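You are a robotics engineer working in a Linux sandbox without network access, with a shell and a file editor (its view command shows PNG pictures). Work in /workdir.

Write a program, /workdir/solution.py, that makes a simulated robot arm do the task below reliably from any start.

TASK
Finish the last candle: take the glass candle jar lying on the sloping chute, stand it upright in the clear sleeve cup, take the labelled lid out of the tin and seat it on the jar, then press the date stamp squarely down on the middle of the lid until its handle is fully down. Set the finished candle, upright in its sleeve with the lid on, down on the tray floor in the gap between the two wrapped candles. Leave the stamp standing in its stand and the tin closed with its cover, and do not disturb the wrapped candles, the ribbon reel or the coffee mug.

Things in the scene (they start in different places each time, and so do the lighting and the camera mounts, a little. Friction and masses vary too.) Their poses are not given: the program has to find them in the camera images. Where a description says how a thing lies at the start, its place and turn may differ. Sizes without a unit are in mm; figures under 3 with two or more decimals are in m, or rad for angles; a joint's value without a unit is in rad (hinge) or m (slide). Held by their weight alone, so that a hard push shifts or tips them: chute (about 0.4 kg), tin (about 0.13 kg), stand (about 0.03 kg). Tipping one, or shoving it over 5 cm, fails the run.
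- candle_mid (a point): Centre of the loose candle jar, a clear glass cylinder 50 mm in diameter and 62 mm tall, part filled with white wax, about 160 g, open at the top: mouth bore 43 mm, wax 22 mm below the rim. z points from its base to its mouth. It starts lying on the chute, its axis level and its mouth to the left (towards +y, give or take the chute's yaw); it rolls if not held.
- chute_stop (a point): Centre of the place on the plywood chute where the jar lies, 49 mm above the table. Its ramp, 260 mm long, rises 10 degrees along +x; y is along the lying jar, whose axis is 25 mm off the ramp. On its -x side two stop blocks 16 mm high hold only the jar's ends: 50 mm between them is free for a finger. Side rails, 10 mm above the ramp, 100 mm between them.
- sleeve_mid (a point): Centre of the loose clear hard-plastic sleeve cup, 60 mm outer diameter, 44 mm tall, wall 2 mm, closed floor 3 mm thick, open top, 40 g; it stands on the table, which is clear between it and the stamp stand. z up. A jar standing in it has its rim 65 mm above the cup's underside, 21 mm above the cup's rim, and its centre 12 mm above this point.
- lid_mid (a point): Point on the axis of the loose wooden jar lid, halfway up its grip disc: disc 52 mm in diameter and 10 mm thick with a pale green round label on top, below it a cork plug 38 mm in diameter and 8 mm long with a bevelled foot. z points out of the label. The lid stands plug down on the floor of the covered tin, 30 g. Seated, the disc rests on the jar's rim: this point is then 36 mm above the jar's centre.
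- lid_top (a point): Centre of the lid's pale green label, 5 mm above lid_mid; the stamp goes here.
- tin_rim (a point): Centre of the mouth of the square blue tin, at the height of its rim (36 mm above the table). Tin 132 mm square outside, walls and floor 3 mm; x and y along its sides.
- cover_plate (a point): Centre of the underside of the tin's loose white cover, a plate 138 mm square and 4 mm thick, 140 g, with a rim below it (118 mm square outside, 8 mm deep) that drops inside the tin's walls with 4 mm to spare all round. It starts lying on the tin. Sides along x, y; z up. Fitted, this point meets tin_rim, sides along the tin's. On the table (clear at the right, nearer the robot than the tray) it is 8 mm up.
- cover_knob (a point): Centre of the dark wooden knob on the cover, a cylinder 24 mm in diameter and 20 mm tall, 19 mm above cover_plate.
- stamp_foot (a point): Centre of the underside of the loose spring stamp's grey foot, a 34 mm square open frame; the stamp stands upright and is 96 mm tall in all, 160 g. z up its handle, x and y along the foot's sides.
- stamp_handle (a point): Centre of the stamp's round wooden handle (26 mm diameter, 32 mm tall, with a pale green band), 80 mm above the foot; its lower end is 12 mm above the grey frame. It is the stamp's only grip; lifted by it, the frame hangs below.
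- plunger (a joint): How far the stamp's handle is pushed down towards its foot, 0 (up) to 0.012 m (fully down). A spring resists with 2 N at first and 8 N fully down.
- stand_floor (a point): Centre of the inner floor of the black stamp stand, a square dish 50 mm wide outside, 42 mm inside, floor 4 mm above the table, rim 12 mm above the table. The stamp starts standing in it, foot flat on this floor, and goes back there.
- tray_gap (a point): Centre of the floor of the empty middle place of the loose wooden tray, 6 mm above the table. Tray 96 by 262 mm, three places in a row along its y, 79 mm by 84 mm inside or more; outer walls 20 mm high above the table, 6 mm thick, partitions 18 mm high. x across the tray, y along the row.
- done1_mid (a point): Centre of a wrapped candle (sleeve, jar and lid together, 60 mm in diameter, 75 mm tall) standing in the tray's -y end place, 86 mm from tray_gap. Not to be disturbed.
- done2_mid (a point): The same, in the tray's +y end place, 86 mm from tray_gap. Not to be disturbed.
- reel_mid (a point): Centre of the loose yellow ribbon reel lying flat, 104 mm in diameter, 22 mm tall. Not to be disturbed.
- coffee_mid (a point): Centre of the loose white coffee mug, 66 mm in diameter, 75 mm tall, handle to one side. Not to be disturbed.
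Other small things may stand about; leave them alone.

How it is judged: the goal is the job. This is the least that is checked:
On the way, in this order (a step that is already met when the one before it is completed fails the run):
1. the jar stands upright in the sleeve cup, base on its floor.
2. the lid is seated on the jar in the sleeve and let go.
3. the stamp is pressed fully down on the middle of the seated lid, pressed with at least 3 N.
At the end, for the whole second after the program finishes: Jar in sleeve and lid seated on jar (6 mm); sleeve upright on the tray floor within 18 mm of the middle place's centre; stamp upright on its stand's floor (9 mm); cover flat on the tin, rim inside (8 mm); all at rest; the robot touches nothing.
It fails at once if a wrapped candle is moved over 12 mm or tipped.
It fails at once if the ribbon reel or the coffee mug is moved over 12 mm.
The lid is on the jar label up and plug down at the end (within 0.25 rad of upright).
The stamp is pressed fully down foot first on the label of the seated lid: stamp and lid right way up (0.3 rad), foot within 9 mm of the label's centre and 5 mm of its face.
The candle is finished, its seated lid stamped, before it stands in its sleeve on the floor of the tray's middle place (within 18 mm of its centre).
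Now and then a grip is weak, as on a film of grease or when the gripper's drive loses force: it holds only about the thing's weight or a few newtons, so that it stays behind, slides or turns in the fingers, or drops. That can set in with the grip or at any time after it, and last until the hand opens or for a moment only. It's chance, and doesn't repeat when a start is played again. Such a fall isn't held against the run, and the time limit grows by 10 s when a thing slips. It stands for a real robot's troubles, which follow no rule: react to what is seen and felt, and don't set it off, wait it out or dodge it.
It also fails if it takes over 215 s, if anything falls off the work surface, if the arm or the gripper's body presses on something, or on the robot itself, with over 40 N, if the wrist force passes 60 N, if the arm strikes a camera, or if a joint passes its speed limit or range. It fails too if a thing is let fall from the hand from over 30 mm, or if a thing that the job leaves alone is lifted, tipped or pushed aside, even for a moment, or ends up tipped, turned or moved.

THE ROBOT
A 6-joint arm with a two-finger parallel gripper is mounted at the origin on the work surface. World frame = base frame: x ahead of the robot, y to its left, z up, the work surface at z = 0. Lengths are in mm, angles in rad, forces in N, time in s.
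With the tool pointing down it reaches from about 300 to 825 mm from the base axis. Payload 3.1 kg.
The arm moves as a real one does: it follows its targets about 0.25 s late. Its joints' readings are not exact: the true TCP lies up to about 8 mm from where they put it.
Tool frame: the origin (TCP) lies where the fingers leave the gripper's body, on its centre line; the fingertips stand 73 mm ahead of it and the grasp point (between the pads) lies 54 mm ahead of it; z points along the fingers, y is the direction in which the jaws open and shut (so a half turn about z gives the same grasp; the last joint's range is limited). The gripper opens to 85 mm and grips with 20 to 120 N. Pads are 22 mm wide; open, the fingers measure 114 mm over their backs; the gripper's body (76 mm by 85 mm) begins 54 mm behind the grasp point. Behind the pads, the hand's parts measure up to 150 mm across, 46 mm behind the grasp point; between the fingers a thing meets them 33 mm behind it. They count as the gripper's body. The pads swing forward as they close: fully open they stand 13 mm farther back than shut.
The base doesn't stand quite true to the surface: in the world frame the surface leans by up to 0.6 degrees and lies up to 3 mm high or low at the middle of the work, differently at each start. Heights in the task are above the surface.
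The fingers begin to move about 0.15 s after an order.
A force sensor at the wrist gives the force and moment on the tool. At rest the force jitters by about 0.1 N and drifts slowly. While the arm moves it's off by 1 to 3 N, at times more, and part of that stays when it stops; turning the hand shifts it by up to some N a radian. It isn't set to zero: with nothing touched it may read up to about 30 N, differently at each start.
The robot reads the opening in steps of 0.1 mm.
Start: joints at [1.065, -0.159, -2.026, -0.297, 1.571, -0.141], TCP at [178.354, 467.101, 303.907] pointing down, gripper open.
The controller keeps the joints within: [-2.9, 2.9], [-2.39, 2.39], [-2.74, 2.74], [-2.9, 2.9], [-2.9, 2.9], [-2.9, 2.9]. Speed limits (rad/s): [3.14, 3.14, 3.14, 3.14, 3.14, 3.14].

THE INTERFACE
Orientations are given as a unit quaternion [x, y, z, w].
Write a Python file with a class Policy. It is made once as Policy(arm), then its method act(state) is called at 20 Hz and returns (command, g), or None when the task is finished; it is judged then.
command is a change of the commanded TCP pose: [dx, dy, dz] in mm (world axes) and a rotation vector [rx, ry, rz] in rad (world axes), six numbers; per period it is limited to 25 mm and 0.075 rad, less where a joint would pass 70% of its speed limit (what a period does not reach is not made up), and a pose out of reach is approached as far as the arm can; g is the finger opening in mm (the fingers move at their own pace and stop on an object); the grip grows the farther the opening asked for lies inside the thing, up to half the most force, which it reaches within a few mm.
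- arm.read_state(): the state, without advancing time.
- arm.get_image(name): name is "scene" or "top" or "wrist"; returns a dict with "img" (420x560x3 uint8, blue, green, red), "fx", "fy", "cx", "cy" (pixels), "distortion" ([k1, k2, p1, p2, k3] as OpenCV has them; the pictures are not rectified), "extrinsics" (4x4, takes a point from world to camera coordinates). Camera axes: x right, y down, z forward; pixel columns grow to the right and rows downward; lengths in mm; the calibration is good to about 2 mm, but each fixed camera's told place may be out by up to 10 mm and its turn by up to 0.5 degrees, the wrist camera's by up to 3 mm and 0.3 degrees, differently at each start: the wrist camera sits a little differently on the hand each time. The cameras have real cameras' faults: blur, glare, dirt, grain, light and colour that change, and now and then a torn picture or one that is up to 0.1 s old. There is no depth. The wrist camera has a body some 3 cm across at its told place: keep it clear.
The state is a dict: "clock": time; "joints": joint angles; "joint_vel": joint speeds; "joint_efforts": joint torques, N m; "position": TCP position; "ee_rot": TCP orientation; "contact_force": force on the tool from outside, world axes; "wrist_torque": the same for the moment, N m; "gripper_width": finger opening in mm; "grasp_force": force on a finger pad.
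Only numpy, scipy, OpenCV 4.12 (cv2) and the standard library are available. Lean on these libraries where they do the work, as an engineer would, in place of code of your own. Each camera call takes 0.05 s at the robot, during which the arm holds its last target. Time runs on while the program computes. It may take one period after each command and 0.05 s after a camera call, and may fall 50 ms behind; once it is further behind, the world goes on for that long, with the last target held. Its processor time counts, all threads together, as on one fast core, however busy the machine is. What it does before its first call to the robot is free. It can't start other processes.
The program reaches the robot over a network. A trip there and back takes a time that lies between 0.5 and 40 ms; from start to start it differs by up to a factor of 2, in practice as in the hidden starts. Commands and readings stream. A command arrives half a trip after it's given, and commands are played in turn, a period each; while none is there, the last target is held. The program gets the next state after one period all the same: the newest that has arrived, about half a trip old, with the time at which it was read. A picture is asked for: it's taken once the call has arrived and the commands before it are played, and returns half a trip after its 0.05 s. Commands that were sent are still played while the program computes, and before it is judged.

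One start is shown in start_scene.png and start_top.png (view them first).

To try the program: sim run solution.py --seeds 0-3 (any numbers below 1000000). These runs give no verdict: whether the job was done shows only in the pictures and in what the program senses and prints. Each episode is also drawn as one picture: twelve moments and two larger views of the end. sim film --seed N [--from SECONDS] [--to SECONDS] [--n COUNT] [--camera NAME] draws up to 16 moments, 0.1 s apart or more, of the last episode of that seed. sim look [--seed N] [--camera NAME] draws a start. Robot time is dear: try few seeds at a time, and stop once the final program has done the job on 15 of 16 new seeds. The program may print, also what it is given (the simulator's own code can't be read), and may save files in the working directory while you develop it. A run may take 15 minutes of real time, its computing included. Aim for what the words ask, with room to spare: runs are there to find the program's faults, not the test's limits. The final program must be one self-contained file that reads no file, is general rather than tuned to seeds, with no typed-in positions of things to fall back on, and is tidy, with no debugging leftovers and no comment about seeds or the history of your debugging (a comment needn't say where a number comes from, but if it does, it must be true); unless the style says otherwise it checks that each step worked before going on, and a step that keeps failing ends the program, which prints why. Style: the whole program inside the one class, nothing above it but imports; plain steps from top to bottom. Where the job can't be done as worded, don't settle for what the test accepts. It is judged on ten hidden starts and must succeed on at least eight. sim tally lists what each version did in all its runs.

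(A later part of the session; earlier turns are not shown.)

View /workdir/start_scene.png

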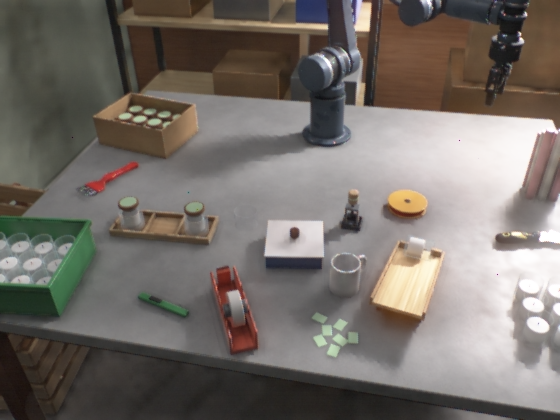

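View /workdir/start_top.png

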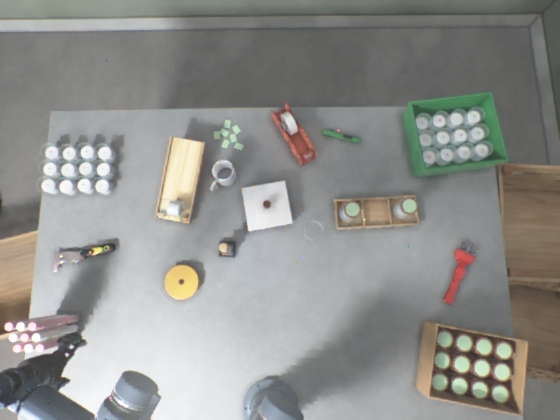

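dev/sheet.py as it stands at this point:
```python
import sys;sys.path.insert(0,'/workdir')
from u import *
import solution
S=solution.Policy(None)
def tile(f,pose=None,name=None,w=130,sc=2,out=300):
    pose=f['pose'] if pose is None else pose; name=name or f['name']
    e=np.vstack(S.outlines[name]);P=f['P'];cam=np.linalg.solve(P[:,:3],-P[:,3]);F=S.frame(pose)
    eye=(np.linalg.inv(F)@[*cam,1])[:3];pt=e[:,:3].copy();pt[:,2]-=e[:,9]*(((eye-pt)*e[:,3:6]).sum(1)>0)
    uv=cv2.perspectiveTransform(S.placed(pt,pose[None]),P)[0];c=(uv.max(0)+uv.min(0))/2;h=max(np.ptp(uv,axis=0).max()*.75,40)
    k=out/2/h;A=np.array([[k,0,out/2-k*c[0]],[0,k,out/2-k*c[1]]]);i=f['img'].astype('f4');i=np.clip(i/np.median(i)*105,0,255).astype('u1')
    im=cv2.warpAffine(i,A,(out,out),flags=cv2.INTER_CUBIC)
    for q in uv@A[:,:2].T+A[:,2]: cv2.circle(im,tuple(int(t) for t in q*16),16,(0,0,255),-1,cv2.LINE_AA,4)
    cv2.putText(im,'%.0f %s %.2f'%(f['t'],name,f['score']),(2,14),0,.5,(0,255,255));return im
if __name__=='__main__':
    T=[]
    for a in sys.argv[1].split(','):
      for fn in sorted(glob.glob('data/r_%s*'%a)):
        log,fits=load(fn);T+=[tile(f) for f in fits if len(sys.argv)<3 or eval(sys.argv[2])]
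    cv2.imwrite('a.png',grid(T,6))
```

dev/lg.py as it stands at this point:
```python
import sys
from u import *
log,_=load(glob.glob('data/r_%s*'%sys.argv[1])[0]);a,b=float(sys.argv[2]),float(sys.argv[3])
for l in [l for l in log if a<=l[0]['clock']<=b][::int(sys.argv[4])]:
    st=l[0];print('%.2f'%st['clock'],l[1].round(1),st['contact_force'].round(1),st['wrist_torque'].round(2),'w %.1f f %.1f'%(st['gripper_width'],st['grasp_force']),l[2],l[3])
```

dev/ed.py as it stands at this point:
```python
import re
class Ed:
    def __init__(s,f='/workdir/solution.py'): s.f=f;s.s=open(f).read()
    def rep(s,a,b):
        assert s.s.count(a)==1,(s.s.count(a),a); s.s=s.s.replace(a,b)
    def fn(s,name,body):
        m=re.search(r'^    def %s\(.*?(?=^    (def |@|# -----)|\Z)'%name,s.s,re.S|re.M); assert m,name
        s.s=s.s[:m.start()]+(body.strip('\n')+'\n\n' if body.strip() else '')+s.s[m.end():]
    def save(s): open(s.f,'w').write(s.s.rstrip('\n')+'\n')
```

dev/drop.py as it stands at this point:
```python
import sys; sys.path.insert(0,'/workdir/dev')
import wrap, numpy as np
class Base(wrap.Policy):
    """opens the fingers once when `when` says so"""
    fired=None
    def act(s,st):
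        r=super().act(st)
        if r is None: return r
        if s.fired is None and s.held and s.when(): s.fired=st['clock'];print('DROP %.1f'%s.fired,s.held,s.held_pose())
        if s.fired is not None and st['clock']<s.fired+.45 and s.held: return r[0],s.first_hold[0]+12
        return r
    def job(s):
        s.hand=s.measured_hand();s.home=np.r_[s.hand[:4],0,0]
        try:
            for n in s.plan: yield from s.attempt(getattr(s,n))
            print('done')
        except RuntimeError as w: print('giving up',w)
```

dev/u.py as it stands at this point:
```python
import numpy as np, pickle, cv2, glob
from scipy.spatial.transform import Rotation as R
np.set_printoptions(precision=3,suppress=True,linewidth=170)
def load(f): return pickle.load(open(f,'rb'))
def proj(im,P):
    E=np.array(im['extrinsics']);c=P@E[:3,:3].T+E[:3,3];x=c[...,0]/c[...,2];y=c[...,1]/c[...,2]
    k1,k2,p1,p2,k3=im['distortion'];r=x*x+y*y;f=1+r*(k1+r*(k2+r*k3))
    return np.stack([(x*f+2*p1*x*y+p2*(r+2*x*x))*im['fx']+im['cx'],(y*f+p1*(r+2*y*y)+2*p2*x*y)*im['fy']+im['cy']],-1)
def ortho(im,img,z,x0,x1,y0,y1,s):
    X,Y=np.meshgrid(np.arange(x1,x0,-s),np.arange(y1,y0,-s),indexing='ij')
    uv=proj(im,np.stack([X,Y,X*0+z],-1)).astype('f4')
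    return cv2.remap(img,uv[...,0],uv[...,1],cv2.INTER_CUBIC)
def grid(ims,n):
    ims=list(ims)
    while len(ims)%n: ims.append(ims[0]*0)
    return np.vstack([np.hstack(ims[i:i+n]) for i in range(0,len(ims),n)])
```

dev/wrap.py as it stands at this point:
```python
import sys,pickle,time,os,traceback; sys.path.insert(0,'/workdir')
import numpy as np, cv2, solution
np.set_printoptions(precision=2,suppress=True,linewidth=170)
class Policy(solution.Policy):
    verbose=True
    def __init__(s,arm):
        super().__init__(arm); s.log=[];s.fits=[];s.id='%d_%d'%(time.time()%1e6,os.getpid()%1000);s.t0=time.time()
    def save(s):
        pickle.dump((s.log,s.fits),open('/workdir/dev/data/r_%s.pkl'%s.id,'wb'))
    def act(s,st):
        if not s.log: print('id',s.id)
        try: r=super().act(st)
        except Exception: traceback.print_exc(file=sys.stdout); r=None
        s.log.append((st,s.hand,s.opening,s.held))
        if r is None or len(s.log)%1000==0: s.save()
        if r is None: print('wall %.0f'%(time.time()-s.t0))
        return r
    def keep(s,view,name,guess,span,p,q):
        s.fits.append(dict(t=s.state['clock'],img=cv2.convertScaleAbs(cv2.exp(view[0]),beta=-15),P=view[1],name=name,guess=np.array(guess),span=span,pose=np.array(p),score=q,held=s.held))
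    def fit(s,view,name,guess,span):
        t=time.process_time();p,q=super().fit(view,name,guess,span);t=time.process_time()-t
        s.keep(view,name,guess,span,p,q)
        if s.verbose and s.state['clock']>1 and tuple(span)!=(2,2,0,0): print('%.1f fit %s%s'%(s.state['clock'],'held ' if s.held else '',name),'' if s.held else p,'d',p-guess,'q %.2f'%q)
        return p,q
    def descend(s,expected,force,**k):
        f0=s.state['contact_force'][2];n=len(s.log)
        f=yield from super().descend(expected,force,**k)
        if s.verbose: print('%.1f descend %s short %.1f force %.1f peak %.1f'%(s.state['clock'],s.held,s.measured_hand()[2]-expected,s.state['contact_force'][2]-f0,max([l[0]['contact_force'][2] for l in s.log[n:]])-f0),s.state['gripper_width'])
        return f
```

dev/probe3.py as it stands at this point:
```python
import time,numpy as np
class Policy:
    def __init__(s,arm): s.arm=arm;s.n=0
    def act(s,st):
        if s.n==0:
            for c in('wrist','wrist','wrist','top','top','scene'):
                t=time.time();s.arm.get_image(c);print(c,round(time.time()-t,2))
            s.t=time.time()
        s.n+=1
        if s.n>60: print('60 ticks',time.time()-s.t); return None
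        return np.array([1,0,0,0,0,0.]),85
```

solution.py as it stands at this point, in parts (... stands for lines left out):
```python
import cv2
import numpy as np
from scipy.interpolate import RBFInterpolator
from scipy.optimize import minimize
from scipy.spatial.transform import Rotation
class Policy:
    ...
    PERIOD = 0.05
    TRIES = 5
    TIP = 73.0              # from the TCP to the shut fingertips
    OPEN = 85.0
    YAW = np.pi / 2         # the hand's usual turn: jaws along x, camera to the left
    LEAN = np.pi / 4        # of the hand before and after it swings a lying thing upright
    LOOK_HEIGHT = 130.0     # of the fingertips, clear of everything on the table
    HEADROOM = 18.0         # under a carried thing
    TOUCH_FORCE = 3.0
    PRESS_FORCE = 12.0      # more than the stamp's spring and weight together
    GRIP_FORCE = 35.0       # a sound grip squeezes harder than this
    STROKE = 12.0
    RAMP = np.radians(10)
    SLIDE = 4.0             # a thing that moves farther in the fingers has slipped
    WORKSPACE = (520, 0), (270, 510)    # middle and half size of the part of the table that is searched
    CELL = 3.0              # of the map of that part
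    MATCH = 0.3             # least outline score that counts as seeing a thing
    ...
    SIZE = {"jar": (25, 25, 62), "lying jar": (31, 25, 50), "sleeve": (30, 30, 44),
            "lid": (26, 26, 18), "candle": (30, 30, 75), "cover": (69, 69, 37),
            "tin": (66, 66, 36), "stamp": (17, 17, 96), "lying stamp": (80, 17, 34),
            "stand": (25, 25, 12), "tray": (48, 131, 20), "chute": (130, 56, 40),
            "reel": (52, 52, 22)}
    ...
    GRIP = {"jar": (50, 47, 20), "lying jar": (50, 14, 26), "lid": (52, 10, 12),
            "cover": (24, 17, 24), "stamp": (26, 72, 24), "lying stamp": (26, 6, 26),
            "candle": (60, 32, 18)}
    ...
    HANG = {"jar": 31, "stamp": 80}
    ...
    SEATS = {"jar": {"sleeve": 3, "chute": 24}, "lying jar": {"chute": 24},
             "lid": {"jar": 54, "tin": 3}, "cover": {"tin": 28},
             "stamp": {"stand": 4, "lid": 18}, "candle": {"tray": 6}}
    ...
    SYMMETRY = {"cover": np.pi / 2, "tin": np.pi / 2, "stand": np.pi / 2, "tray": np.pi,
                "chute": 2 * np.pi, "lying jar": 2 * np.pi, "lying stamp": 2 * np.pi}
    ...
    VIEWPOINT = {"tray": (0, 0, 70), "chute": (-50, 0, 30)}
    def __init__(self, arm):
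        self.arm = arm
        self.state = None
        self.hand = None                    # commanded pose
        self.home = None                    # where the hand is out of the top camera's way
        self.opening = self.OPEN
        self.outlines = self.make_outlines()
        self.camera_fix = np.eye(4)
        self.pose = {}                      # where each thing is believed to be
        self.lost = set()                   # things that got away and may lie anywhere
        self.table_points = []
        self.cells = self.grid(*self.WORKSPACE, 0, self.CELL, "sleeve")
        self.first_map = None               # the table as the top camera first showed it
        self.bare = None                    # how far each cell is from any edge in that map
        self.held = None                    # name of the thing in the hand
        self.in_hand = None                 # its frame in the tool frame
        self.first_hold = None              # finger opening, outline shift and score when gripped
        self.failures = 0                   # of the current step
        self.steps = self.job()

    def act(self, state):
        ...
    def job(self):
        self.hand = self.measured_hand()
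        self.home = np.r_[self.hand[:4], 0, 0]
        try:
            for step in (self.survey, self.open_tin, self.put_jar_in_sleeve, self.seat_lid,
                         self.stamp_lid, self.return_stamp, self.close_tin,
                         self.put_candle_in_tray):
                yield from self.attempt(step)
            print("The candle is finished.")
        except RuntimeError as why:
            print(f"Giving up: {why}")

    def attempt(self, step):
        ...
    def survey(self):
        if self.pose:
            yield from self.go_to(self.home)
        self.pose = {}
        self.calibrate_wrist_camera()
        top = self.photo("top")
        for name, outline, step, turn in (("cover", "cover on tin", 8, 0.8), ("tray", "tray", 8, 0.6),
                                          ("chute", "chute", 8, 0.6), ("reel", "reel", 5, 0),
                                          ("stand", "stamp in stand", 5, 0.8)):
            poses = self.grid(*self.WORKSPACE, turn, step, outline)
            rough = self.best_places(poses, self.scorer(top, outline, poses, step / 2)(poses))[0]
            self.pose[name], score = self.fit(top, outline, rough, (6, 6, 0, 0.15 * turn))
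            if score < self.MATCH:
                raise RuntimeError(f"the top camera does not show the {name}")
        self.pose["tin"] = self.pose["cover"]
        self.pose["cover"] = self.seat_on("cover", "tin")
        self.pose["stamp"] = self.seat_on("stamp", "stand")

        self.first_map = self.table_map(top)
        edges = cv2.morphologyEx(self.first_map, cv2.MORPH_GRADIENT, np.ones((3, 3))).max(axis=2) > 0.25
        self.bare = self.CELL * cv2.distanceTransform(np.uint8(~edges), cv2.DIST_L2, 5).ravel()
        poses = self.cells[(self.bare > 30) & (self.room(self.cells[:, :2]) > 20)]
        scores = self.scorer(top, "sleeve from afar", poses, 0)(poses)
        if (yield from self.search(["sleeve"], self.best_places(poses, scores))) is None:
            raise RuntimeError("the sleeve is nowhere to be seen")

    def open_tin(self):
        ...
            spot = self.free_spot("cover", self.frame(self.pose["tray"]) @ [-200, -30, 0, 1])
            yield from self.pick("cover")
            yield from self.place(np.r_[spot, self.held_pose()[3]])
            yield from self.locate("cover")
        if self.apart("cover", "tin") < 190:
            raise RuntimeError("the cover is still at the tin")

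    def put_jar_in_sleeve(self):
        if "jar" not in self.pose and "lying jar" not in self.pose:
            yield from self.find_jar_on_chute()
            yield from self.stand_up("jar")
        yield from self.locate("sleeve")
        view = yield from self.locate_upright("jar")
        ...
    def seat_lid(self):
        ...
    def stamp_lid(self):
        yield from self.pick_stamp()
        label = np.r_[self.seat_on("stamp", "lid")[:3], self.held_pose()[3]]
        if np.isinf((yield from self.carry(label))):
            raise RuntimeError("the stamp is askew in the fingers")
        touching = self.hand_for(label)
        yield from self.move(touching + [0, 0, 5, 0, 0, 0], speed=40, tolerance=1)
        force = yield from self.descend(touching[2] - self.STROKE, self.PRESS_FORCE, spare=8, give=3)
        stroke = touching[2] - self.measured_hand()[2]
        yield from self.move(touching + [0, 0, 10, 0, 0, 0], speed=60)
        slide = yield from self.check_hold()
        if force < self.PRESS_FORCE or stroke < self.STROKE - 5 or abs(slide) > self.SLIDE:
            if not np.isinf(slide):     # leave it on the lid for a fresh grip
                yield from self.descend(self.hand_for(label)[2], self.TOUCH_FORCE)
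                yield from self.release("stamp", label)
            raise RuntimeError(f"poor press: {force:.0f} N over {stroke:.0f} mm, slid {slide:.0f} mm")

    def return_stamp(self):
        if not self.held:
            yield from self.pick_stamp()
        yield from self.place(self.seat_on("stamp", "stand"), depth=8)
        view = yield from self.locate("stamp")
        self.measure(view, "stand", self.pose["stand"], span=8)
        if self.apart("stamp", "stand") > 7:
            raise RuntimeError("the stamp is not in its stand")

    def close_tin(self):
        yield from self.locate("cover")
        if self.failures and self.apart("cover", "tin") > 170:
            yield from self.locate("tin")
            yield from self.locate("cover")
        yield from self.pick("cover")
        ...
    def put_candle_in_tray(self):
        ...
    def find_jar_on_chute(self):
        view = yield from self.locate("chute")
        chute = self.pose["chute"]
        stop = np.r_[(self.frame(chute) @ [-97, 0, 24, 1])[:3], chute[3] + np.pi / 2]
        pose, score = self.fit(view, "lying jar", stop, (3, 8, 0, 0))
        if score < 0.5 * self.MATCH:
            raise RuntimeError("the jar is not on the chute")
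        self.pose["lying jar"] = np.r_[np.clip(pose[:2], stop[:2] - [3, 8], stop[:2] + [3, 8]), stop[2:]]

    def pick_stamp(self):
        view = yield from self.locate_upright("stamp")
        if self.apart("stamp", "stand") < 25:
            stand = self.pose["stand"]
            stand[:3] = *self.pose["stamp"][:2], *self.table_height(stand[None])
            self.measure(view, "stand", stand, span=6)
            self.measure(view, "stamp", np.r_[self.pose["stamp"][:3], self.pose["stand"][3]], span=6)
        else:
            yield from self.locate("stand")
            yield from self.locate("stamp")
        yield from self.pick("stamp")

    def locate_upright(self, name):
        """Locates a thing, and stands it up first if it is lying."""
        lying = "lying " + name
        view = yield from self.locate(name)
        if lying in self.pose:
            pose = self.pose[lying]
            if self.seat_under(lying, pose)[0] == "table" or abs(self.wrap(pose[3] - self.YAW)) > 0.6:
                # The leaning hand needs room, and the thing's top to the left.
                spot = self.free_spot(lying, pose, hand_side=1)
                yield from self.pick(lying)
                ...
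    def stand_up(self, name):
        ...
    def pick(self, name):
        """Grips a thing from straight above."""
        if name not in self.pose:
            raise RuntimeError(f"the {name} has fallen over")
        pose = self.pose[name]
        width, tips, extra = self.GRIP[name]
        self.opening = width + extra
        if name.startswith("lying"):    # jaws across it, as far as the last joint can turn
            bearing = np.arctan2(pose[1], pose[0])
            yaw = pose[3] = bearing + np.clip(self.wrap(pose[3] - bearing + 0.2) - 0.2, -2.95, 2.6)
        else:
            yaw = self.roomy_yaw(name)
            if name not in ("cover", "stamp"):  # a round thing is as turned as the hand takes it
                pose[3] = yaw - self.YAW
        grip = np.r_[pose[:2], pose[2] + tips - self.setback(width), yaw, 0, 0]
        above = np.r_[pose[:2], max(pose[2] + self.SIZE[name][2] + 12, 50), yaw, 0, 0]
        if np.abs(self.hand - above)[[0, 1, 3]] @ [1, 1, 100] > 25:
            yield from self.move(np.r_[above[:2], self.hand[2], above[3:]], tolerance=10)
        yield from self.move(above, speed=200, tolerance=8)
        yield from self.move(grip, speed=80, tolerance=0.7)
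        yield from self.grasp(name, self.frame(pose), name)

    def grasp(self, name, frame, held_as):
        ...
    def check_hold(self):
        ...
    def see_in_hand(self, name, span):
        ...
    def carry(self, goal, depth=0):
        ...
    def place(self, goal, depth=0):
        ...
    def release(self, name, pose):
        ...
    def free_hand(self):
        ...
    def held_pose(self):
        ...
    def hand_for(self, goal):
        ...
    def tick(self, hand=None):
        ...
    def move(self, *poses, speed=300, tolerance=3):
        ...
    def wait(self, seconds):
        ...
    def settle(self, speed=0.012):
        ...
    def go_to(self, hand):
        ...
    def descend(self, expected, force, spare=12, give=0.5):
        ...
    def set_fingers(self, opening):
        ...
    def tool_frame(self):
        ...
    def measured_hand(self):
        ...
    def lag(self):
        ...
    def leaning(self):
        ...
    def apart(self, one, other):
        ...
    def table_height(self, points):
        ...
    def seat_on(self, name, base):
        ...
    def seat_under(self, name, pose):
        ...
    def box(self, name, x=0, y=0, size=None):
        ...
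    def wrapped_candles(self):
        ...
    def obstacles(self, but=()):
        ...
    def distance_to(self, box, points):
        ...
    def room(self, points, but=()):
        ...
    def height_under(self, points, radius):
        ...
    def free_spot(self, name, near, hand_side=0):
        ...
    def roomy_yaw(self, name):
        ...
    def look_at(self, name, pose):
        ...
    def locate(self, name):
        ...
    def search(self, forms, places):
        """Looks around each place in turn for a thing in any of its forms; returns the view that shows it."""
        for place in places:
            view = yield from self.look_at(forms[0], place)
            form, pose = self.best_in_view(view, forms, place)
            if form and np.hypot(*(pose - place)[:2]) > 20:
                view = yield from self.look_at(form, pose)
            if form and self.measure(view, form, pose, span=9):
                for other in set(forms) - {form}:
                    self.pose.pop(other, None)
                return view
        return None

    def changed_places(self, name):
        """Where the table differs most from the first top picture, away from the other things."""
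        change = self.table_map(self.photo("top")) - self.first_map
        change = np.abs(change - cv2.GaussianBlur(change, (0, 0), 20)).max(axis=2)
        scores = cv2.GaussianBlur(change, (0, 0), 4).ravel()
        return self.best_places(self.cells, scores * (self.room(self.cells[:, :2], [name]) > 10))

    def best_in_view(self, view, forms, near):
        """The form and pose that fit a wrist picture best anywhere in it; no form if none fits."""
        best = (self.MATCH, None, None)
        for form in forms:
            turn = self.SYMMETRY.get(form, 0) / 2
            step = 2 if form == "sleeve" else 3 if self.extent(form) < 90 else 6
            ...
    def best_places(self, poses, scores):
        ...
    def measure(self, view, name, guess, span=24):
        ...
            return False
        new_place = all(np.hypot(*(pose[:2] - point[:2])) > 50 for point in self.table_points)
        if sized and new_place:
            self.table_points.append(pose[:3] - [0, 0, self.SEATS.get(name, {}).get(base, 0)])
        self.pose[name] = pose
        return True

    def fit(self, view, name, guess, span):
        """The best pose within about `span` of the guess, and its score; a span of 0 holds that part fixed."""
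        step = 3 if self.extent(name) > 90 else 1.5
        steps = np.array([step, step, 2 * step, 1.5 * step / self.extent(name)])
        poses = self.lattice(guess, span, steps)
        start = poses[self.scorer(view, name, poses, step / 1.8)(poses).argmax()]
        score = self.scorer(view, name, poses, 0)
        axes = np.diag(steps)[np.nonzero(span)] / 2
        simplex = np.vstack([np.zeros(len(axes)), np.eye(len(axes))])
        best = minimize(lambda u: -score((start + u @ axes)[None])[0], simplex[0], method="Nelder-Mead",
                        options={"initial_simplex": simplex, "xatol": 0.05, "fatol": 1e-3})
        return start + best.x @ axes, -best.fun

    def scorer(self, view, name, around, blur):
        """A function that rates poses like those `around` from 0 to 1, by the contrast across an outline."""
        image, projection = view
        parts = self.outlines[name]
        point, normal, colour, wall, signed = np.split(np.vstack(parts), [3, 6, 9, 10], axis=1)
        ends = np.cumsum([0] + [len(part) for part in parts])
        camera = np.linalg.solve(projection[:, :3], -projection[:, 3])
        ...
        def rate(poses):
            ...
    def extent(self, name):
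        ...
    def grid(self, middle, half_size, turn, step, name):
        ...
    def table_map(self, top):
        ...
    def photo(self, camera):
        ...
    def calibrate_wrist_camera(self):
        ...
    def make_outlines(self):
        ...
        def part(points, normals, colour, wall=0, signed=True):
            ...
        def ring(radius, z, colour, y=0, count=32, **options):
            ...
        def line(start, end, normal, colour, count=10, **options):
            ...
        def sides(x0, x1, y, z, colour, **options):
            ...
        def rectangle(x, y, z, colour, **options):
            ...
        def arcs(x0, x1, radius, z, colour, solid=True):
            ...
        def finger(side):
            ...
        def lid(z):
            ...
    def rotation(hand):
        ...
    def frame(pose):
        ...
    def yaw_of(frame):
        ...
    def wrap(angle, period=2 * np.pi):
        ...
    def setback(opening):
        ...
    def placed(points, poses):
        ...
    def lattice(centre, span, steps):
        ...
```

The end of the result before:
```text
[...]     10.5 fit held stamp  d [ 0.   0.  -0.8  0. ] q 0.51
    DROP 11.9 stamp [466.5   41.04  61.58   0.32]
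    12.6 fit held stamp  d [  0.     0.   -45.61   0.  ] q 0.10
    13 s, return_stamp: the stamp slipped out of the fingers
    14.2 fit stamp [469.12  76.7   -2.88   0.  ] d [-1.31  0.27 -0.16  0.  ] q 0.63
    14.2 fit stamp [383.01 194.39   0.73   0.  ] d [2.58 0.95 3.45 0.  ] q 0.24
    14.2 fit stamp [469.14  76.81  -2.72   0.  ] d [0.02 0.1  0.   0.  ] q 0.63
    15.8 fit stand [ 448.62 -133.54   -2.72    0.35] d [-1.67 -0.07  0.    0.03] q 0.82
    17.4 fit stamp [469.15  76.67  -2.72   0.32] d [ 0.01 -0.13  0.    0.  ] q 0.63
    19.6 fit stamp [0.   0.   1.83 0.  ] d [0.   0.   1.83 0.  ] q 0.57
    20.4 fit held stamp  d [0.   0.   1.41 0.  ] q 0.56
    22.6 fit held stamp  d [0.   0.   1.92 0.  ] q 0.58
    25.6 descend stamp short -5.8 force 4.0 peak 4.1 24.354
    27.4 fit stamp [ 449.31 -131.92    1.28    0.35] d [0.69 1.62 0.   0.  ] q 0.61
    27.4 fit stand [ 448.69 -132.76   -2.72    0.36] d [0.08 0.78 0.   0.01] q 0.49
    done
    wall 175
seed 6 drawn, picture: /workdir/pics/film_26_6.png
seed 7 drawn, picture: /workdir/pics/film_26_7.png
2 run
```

```bash
cd /workdir/dev; python3 sheet.py 221128,221628 "(f['name'] in ('stand',) or f['name'].startswith('lying') and f['score']>.3 or f['held'] and f['name'].startswith('lying')) and f['span']!=(2,2,0,0)"; python3 lg.py 221628_412 16 22 3
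```

View /workdir/dev/a.png

View /workdir/pics/film_26_6.png

```text
16.00 [547.3 235.1 130.    1.6   0.    0. ] [-2.7  6.2  1.1] [0.17 0.05 0.11] w 85.0 f 0.0 85.0 None
16.15 [547.3 235.1 130.    1.6   0.    0. ] [-3.   6.2  0.9] [0.17 0.05 0.11] w 85.0 f 0.0 85.0 None
16.30 [547.3 235.1 130.    1.6   0.    0. ] [-2.8  5.8  0.7] [0.15 0.06 0.11] w 85.0 f 0.0 85.0 None
16.68 [547.4 235.2 130.    1.5   0.    0. ] [-2.7  6.1  0.7] [0.17 0.05 0.1 ] w 85.0 f 0.0 52 None
16.83 [547.8 235.3 130.    1.4   0.    0. ] [-2.6  6.5  0.8] [0.15 0.07 0.1 ] w 73.9 f 0.0 52 None
16.98 [548.3 235.4 130.    1.2   0.    0. ] [-3.1  5.6  0.7] [0.16 0.07 0.1 ] w 52.9 f 0.0 52 None
17.13 [548.9 235.6 130.    1.    0.    0. ] [-2.8  6.7  1. ] [0.15 0.06 0.05] w 52.0 f 0.0 52 None
17.28 [549.3 235.7 130.    0.8   0.    0. ] [-3.7  5.8  0.9] [0.15 0.07 0.02] w 52.0 f 0.0 52 None
17.43 [549.4 235.7 130.    0.8   0.    0. ] [-2.2  6.5 -0.3] [ 0.15  0.06 -0.01] w 52.0 f 0.0 52 None
17.58 [549.4 235.7 109.3   0.8   0.    0. ] [-1.5  5.5  0.5] [ 0.14  0.06 -0.04] w 52.0 f 0.0 52 None
17.73 [549.4 235.7  70.7   0.8   0.    0. ] [-2.1  5.9  0.9] [ 0.14  0.07 -0.05] w 52.0 f 0.0 52 None
17.88 [549.4 235.7  50.    0.8   0.    0. ] [-0.8  5.7  1.9] [ 0.13  0.07 -0.05] w 52.0 f 0.0 52 None
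18.03 [549.4 235.7  50.    0.8   0.    0. ] [-1.7  6.8 -0.3] [ 0.15  0.06 -0.06] w 52.0 f 0.0 52 None
18.18 [549.4 235.7  50.    0.8   0.    0. ] [-1.5  5.4  0.7] [ 0.14  0.05 -0.04] w 52.0 f 0.0 52 None
18.33 [549.4 235.7  42.5   0.8   0.    0. ] [-2.6  5.5  0.5] [ 0.13  0.07 -0.06] w 52.0 f 0.0 52 None
18.48 [549.4 235.7  26.6   0.8   0.    0. ] [-2.2  5.8  1.2] [ 0.14  0.07 -0.06] w 52.0 f 0.0 52 None
18.63 [549.4 235.7  12.4   0.8   0.    0. ] [-2.   5.7  1.1] [ 0.15  0.08 -0.06] w 52.0 f 0.0 52 None
18.78 [549.4 235.7   8.8   0.8   0.    0. ] [-2.6  5.   6.4] [ 0.17  0.28 -0.03] w 52.0 f 3.1 52 None
18.93 [549.4 235.7   8.8   0.8   0.    0. ] [-9.6  2.3 31.1] [0.44 1.87 0.22] w 52.0 f 15.5 52 None
19.08 [549.4 235.7   8.8   0.8   0.    0. ] [-9.8  2.1 34.5] [0.54 1.93 0.25] w 52.0 f 17.1 52 None
19.23 [549.4 235.7   8.8   0.8   0.    0. ] [-7.5  3.9 -6.8] [-0.02  0.31 -0.04] w 52.0 f 0.0 52 None
19.38 [549.4 235.7   8.8   0.8   0.    0. ] [-1.9  5.4 -0.3] [ 0.1   0.06 -0.05] w 52.0 f 0.0 52 None
19.53 [549.4 235.7   8.8   0.8   0.    0. ] [-2.6  5.9 -0.2] [ 0.15  0.09 -0.05] w 52.0 f 0.0 12 None
19.68 [549.4 235.7   8.8   0.8   0.    0. ] [-2.2  6.   0.8] [ 0.14  0.08 -0.05] w 47.4 f 0.0 12 None
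19.83 [549.4 235.7   8.8   0.8   0.    0. ] [-2.3  5.3  3.5] [0.1  0.07 0.03] w 25.1 f 20.3 12 None
19.98 [549.4 235.7   9.5   0.8   0.    0. ] [-1.9  6.4  4. ] [ 0.18 -0.02 -0.06] w 23.7 f 61.2 12 lying stamp
20.31 [549.4 235.7  16.1   0.8   0.    0. ] [-1.   6.4  5.6] [ 0.2  -0.19 -0.03] w 23.7 f 61.4 12 lying stamp
20.46 [549.4 235.7  20.8   0.8   0.    0. ] [-0.7  6.7  4.4] [ 0.21 -0.16 -0.05] w 23.7 f 61.3 12 lying stamp
20.61 [549.4 235.7  20.8   0.8   0.    0. ] [-3.   6.1 -0.4] [ 0.21  0.03 -0.06] w 23.7 f 60.8 12 lying stamp
20.76 [549.4 235.7  21.4   0.8   0.    0. ] [-2.5  5.8 -0. ] [ 0.19  0.03 -0.06] w 23.7 f 60.8 12 lying stamp
21.08 [549.4 235.7  29.8   0.8   0.    0. ] [-2.1  6.  -1. ] [ 0.19  0.04 -0.06] w 23.7 f 60.8 12 lying stamp
21.23 [549.4 235.7  47.1   0.8   0.    0. ] [-2.4  6.6 -1.8] [ 0.21  0.02 -0.05] w 23.7 f 60.8 12 lying stamp
21.38 [549.4 235.7  71.5   0.8   0.    0. ] [-1.5  6.6 -0.9] [ 0.19  0.03 -0.06] w 23.7 f 60.8 12 lying stamp
21.53 [547.9 237.5  99.3   0.8   0.    0. ] [-2.2  6.4 -1.3] [ 0.19  0.07 -0.06] w 23.7 f 60.1 12 lying stamp
21.68 [525.7 263.6  99.3   0.9   0.    0. ] [-2.   6.7 -0.7] [ 0.16  0.01 -0.05] w 23.7 f 60.2 12 lying stamp
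21.83 [501.8 291.6  99.3   1.    0.    0. ] [0.2 3.7 0.8] [-0.17 -0.07 -0.03] w 23.7 f 60.2 12 lying stamp
21.98 [479.9 317.4  89.6   1.1   0.    0. ] [-1.7  7.8 -1.8] [ 0.17  0.04 -0.03] w 23.7 f 60.1 12 lying stamp
```

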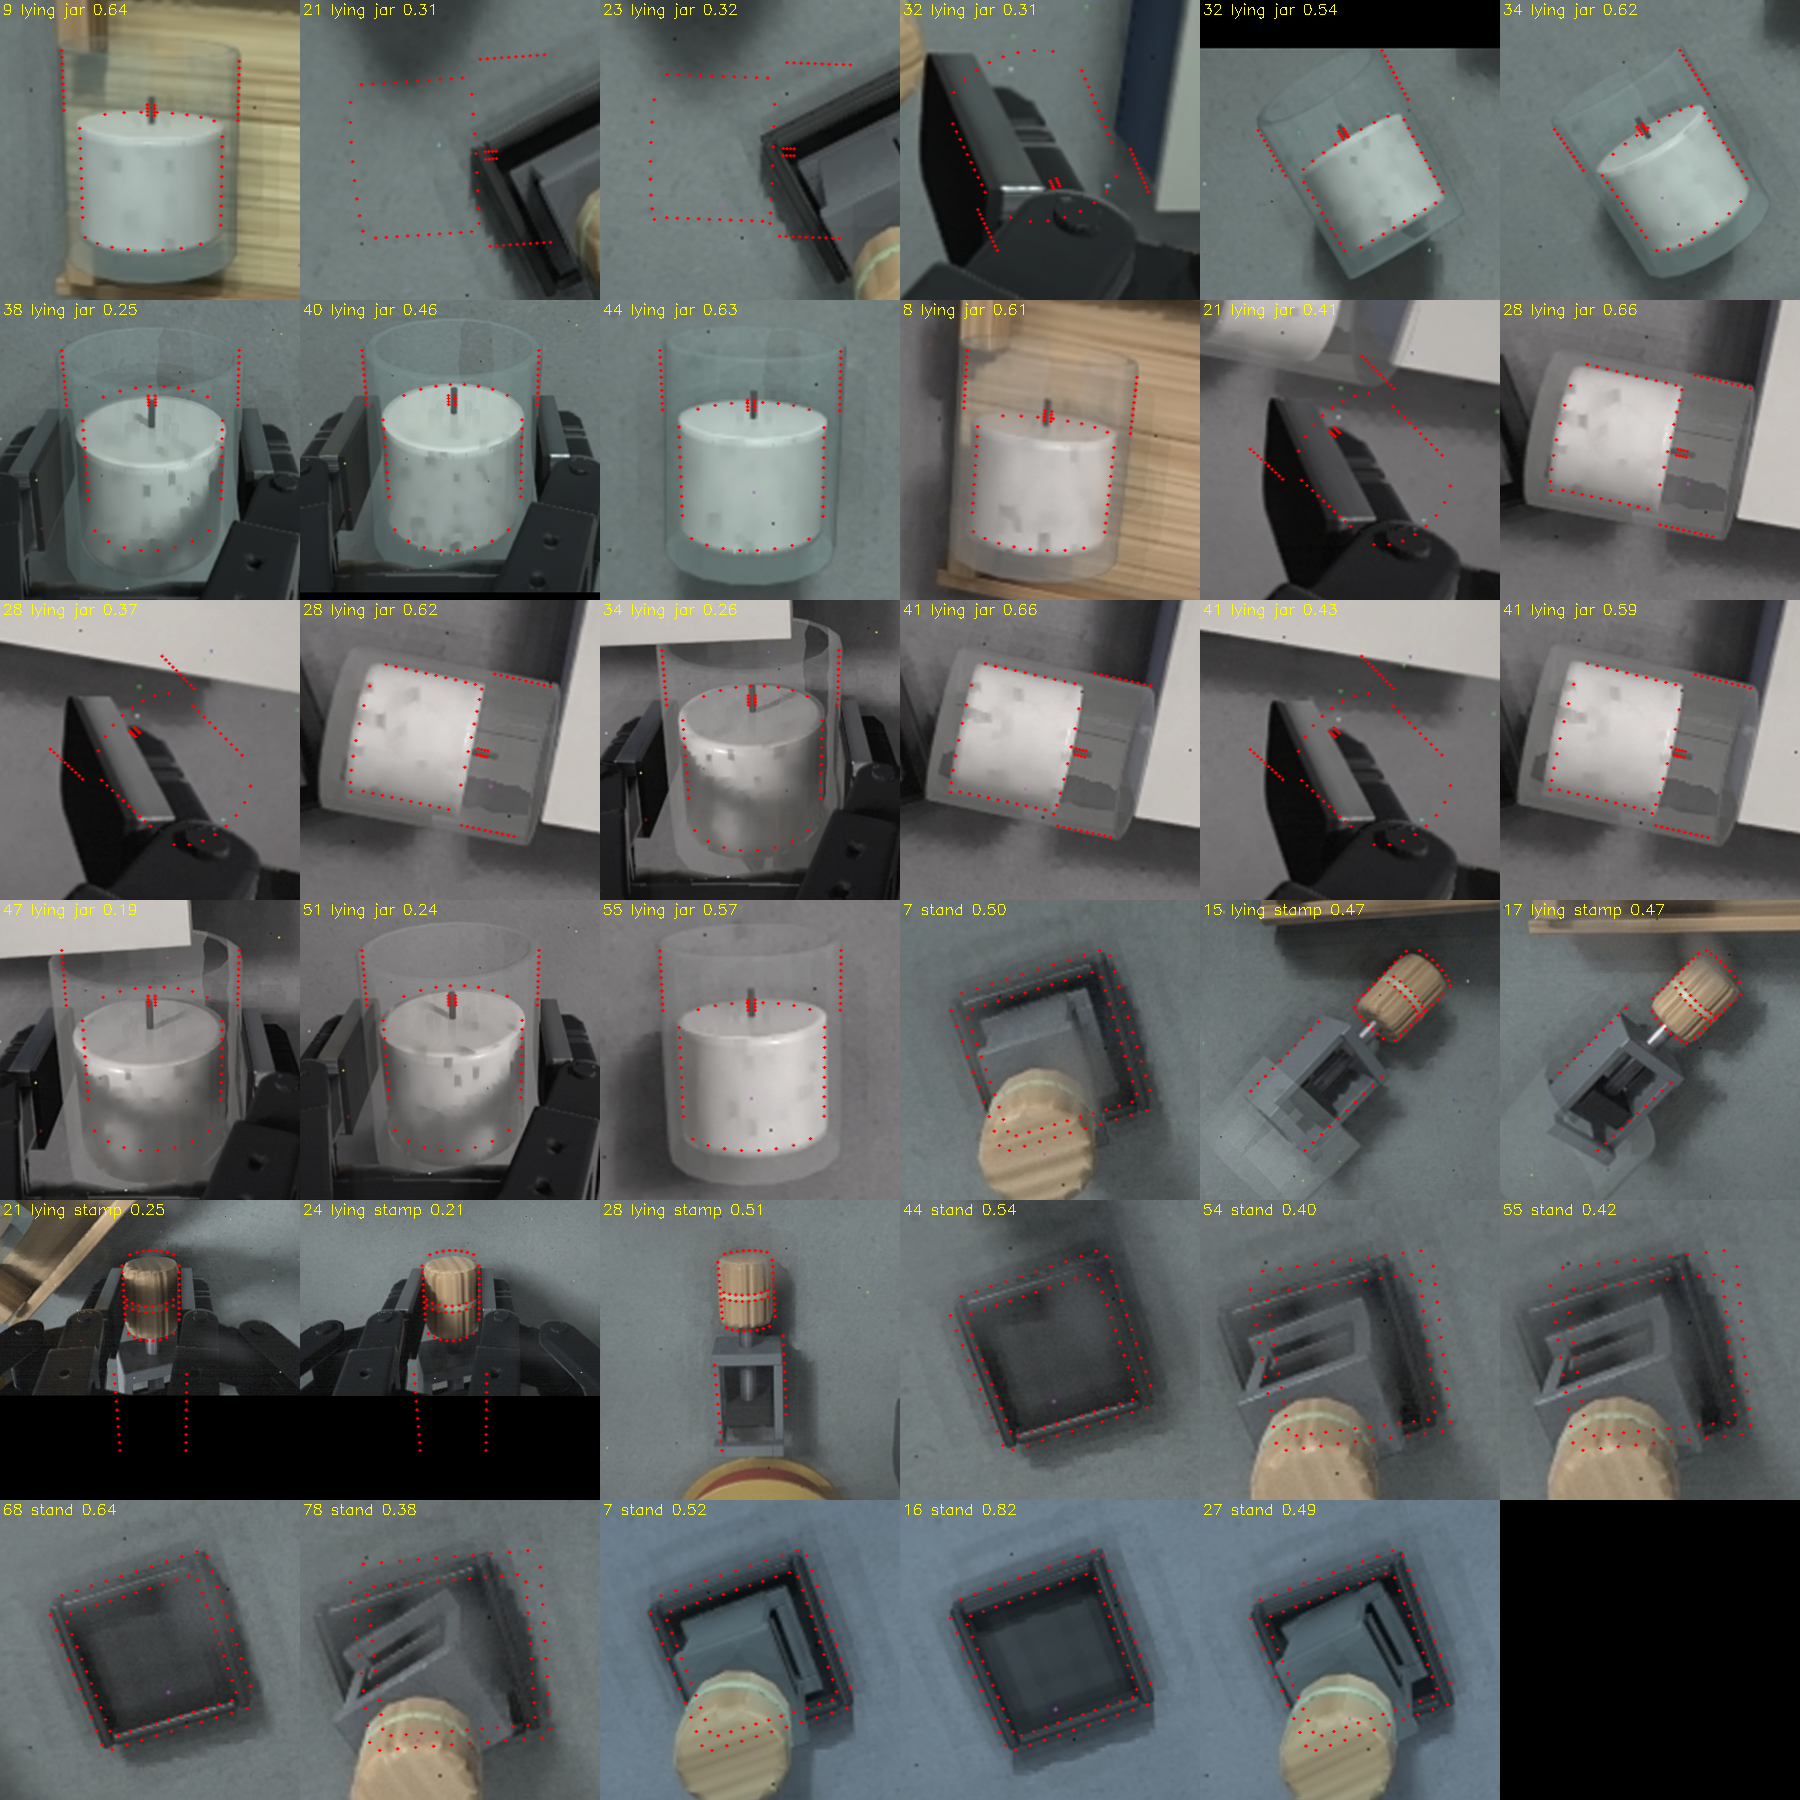

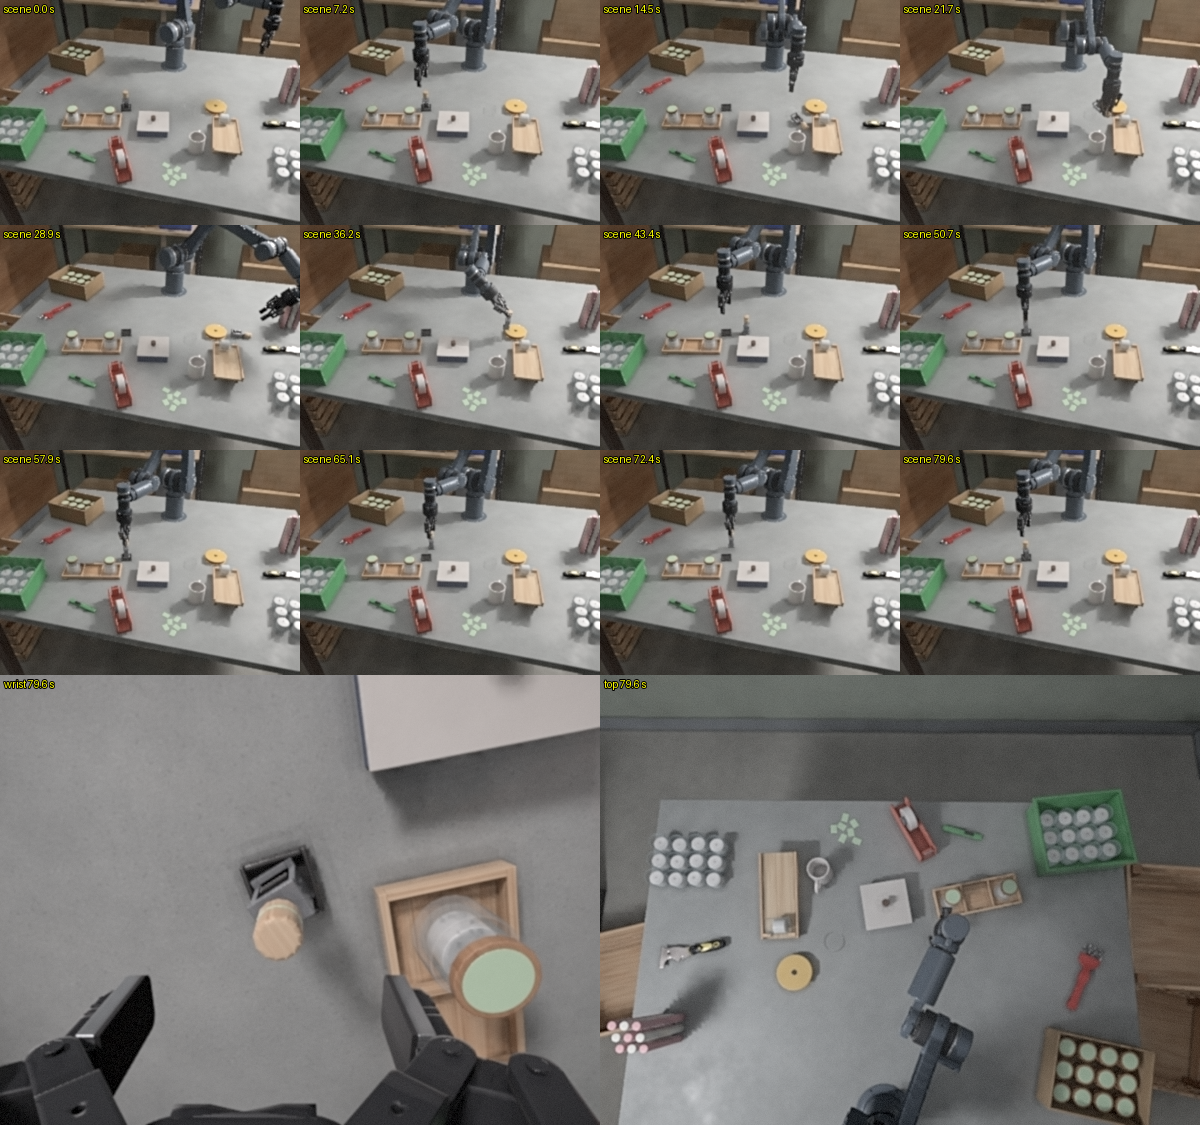

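```bash
cd /workdir/dev; python3 - <<'E'
from ed import Ed
e=Ed()
e.fn('return_stamp','''
    def return_stamp(self):
        if not self.held:
            yield from self.pick_stamp()
        yield from self.place(self.seat_on("stamp", "stand"), depth=8)
        view = yield from self.locate("stamp")
        rim_score = self.fit(view, "stand", self.pose["stand"], (3, 3, 0, 0))[1]
        if self.apart("stamp", "stand") > 6 or rim_score < 0.5 * self.MATCH:
            raise RuntimeError("the stamp is not in its stand")
''')
e.fn('pick_stamp','''
    def pick_stamp(self):
        """Takes the stamp, and notes where its stand is."""
        view = yield from self.locate_upright("stamp")
        if self.apart("stamp", "stand") < 25 and not self.failures:
            # The stamp hides part of the stand, but its own place says where the stand is too.
            self.pose["stand"][2] = self.table_height(self.pose["stand"][None])[0]
            self.measure(view, "stamp", self.pose["stamp"], span=6)
            stamp = self.pose["stamp"]
            stand = self.fit(view, "stand", np.r_[stamp[:2], self.pose["stand"][2:]], (3, 3, 0, 0.2))[0]
            self.pose["stand"] = np.r_[(stamp[:2] + stand[:2]) / 2, stand[2:]]
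            stamp[3] = stand[3]
        elif self.apart("stamp", "stand") > 45:
            yield from self.locate("stand")
            yield from self.locate("stamp")
        yield from self.pick("stamp")
''')
e.rep(''' < 25 and not self.failures:''',''' < 25 and not self.stand_seen:''')
e.rep('''            stamp[3] = stand[3]
''','''            stamp[3] = stand[3]
            self.stand_seen = True
''')
e.rep('''        self.failures = 0 ''','''        self.stand_seen = False             # from close up
        self.failures = 0 ''')
e.rep('''            yield from self.locate("stand")
            yield from self.locate("stamp")
''','''            yield from self.locate("stand")
            yield from self.locate("stamp")
''')
e.rep('''        self.pose["lying jar"] = np.r_[np.clip(pose[:2], stop[:2] - [3, 8], stop[:2] + [3, 8]), stop[2:]]''','''        self.pose["lying jar"] = pose''')
e.rep('(3, 8, 0, 0))','(2, 6, 0, 0))')
e.rep('''        yield from self.move(above, speed=200, tolerance=8)
        yield from self.move(grip, speed=80, tolerance=0.7)
''','''        if self.failures:   # things may lie awkwardly now, so feel the way down
            yield from self.move(above, speed=200, tolerance=1)
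            if (yield from self.descend(grip[2], 2 * self.TOUCH_FORCE, spare=0)) > self.TOUCH_FORCE:
                yield from self.move(self.hand + [0, 0, 4, 0, 0, 0], speed=60, tolerance=1)
            if self.hand[2] > pose[2] + self.SIZE[name][2] - 6:
                self.lost.add(name)
                raise RuntimeError(f"something keeps the fingers from the {name}")
        else:
            yield from self.move(above, speed=200, tolerance=8)
            yield from self.move(grip, speed=80, tolerance=0.7)
''')
e.rep('''max(pose[2] + self.SIZE[name][2] + 12, 50), yaw''','''max(pose[2] + self.SIZE[name][2] + 10, 50), yaw''')
e.fn('look_at','''
    def look_at(self, name, pose, higher=0):
        """Takes a wrist picture from above the pose."""
        height = max(self.LOOK_HEIGHT + higher, pose[2] + self.SIZE[name][2] + 40)
        place = np.r_[pose[:2], height] + self.VIEWPOINT.get(name, 0)
        reach = np.hypot(*place[:2])
        place[:2] *= np.clip(reach, 330, 760) / reach
        yield from self.go_to(np.r_[place, self.YAW, 0, 0])
        return self.photo("wrist")
''')
e.fn('search','''
    def search(self, forms, places, higher=100):
        """Looks around each place in turn for a thing in any of its forms; returns the view that shows it."""
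        for place in places:
            view = yield from self.look_at(forms[0], place, higher)
            form, pose = self.best_in_view(view, forms)
            if form and (higher or np.hypot(*(pose - place)[:2]) > 25):
                view = yield from self.look_at(form, pose)
            if form and self.measure(view, form, pose, span=9):
                for other in set(forms) - {form}:
                    self.pose.pop(other, None)
                return view
        return None
''')
e.rep('self.best_places(poses, scores))) is None','self.best_places(poses, scores), higher=0)) is None')
e.fn('best_in_view','''
    def best_in_view(self, view, forms):
        """The form and pose that fit a wrist picture best anywhere in it; no form if none fits."""
        best = (self.MATCH, None, None)
        clear = np.array([0.85, 0.52]) * (self.hand[2] + 10)    # half size of what the fingers leave in view
        for form in forms:
            lying, turn = form.startswith("lying"), self.SYMMETRY.get(form, 0) / 2
            step = 2 if form == "sleeve" else 6 if self.extent(form) > 90 else 3.5
            poses = self.grid(self.hand[:2] + [0, 20], clear + [0, 10], turn, step, form)
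            seats = [base for base in self.SEATS.get(form, ()) if base in self.pose]
            taken = self.obstacles([*forms, *seats]) if lying else self.wrapped_candles()
            poses = poses[np.all([self.distance_to(box, poses[:, :2]) > 10 for box in taken], axis=0)]
            poses[:, 2] = self.table_height(self.hand[None])
            for base in reversed(seats):
                poses[self.distance_to(self.box(base), poses[:, :2]) == 0, 2] = self.seat_on(form, base)[2]
            for rough in self.best_places(poses, self.scorer(view, form, poses, step / 2)(poses))[:2]:
                pose, score = self.fit(view, form, rough, (3, 3, 6, 0.06 * turn))
                score -= 0.08 * lying   # with so many poses to try, something always fits a little
                if score > best[0]:
                    best = (score, form, pose)
            if best[0] > 1.6 * self.MATCH:
                break
        return best[1:]
''')
e.fn('fit','''
    def fit(self, view, name, guess, span):
        """The best pose within about `span` of the guess, and its score; a span of 0 holds that part fixed."""
        step = 3 if self.extent(name) > 90 else 1.5
        steps = np.array([step, step, 2 * step, 1.5 * step / self.extent(name)])
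        poses = self.lattice(guess, span, steps)
        start = poses[self.scorer(view, name, poses, step / 1.8)(poses).argmax()]
        score = self.scorer(view, name, poses, 0)
        axes = np.diag(steps)[np.nonzero(span)] / 2
        simplex = np.vstack([np.zeros(len(axes)), np.eye(len(axes))])
        best = minimize(lambda u: -score((start + u @ axes)[None])[0], simplex[0], method="Nelder-Mead",
                        bounds=[(-3, 3)] * len(axes),
                        options={"initial_simplex": simplex, "xatol": 0.05, "fatol": 1e-3})
        return start + best.x @ axes, -best.fun
''')
e.save()
e=Ed('wrap.py')
e.rep("        try: r=super().act(st)\n","        t=time.time()\n        try: r=super().act(st)\n")
e.rep("s.held))\n        if r is None or","s.held,t,time.time()))\n        if r is None or")
e.rep("print('wall %.0f'%(time.time()-s.t0))","print('wall %.0f in act %.0f'%(time.time()-s.t0,sum(l[5]-l[4] for l in s.log)))")
e.save()
E
cat > d_lid.py <<'E'
import sys; sys.path.insert(0,'/workdir/dev')
import drop, numpy as np
class Policy(drop.Base):
    plan=['survey','open_tin','put_jar_in_sleeve','seat_lid']
    def when(s): return s.held=='lid' and np.hypot(*(s.held_pose()-s.pose['jar'])[:2])<110
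E
cd ..; uptime; time sim run dev/d_lid.py --seeds 8 | grep -v "in hand"; uptime; cd dev; python3 - <<'E'
from u import *
log,_=load(sorted(glob.glob('data/r_*'))[-1])
for i in range(0,len(log)-60,60): print('%.0f'%log[i][0]['clock'],log[i][3],'%.3f'%np.mean([log[j+1][4]-log[j][5] for j in range(i,i+60)]),end=' | ')
E
```

```text
 07:55:58 up  1:39,  0 users,  load average: 0.29, 1.18, 1.61
seed 8: ran (74.8 s, 1.66 s of it while the program computed)
  peaks (forces smoothed over 0.04 s; joint_speed as a share of its limit): {'wrist_N': 8.21, 'joint_speed': 0.41}
  printed:
    id 222161_528
    5.5 fit sleeve [457.58  80.28  -3.09   0.  ] d [ 0.58 -1.72 -3.09  0.  ] q 0.48
    5.5 fit sleeve [566.87  41.66  10.5    0.  ] d [-2.13  1.66 10.5   0.  ] q 0.07
    5.5 fit sleeve [457.57  80.32  -2.82   0.  ] d [-0.01  0.05 -2.82  0.  ] q 0.48
    7.1 fit cover [614.68  53.48  25.51  -0.12] d [-4.24 11.39 -2.49  0.01] q 0.78
    9.3 fit cover [0.   0.   0.38 0.  ] d [0.   0.   0.38 0.  ] q 0.46
    10.1 fit held cover  d [ 0.    0.   -0.66  0.  ] q 0.45
    14.0 fit held cover  d [0.   0.   0.38 0.  ] q 0.46
    15.6 descend cover short 1.4 force 7.6 peak 7.8 21.894000000000002
    17.5 fit cover [ 389.52 -406.     -1.13   -0.11] d [ 1.52 -1.    1.54  0.  ] q 0.79
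    20.9 fit chute [557.67 359.02  -2.75   0.12] d [-6.26 13.65  0.    0.02] q 0.46
    20.9 fit lying jar [462.22 345.57  21.25   1.69] d [ 0.81 -1.49  0.    0.  ] q 0.64
    24.4 fit jar end on [-0.2  -0.01  0.    0.  ] d [-0.2  -0.01  0.    0.  ] q 0.60
    25.1 fit held jar end on  d [0.92 0.63 0.   0.  ] q 0.60
    29.5 fit held jar end on  d [ 2.81 -0.06  0.    0.  ] q 0.75
    31.3 descend jar short 3.3 force 10.1 peak 10.3 48.093
    34.5 fit sleeve [458.16  80.5   -1.95   0.  ] d [0.59 0.18 0.85 0.  ] q 0.49
    36.0 fit jar [352.9  116.41  -2.67   0.  ] d [0.9  2.41 0.   0.  ] q 0.61
    44.6 descend jar short -0.9 force 7.4 peak 7.5 47.47800000000001
    46.4 fit jar [459.14  80.83   1.05   0.  ] d [0.98 0.33 0.   0.  ] q 0.55
    46.4 fit sleeve [458.99  81.07  -0.81   0.  ] d [0.83 0.57 1.99 0.  ] q 0.39
    47.9 fit tin [615.58  53.19  -2.47  -0.11] d [-3.34 11.1   0.    0.01] q 0.64
    48.8 fit lid [610.97  55.94   0.53  -0.11] d [-4.61  2.75  0.    0.  ] q 0.77
    51.3 fit lid [0.   0.   0.89 0.  ] d [0.   0.   0.89 0.  ] q 0.65
    52.1 fit held lid  d [0.   0.   0.33 0.  ] q 0.66
    DROP 53.0 lid [561.06  62.92  68.23  -0.  ]
    54 s, seat_lid: the lid slipped out of the fingers
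    56.0 fit lid [514.49  74.35  -1.75   0.  ] d [ 1.36 -0.12  1.05  0.  ] q 0.67
    56.0 fit lid [558.63   6.51   0.92   0.  ] d [-0.01  2.03  0.38  0.  ] q 0.06
    57.3 fit lid [514.35  73.91  -2.68   0.  ] d [-0.14 -0.45  0.    0.  ] q 0.69
    58.5 fit jar [458.82  81.46   2.19   0.  ] d [-0.32  0.63  0.    0.  ] q 0.56
    59.6 fit lid [514.61  73.77  -2.68   0.  ] d [ 0.26 -0.13  0.    0.  ] q 0.70
    65.2 descend None short 0.2 force -0.0 peak 0.6 63.96
    65.9 fit lid [0.   0.   0.84 0.  ] d [0.   0.   0.84 0.  ] q 0.61
    66.7 fit held lid  d [0.   0.   0.52 0.  ] q 0.61
    69.3 fit held lid  d [0.   0.   0.75 0.  ] q 0.63
    71.8 descend lid short -2.0 force 8.6 peak 9.4 47.847
    73.4 fit lid [460.4   82.14  56.19   0.  ] d [1.58 0.68 0.   0.  ] q 0.68
    73.4 fit lid [460.15  81.07  53.37   0.  ] d [-0.25 -1.07 -2.82  0.  ] q 0.69
    done
    wall 307 in act 90
seed 8 drawn, picture: /workdir/pics/film_27_8.png
1 run
 08:01:20 up  1:44,  0 users,  load average: 1.10, 1.12, 1.45
0 None 0.233 | 5 None 0.136 | 8 None 0.198 | 12 cover 0.144 | 15 cover 0.121 | 18 None 0.159 | 21 None 0.167 | 24 None 0.287 | 28 jar 0.164 | 31 jar 0.162 | 34 None 0.151 | 37 None 0.208 | 41 jar 0.172 | 44 jar 0.158 | 47 None 0.142 | 50 None 0.155 | 53 lid 0.144 | 57 None 0.132 | 60 None 0.120 | 63 None 0.173 | 66 lid 0.114 | 70 lid 0.133 | 

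real	5m22.116s
user	0m0.073s
sys	0m0.022s
```

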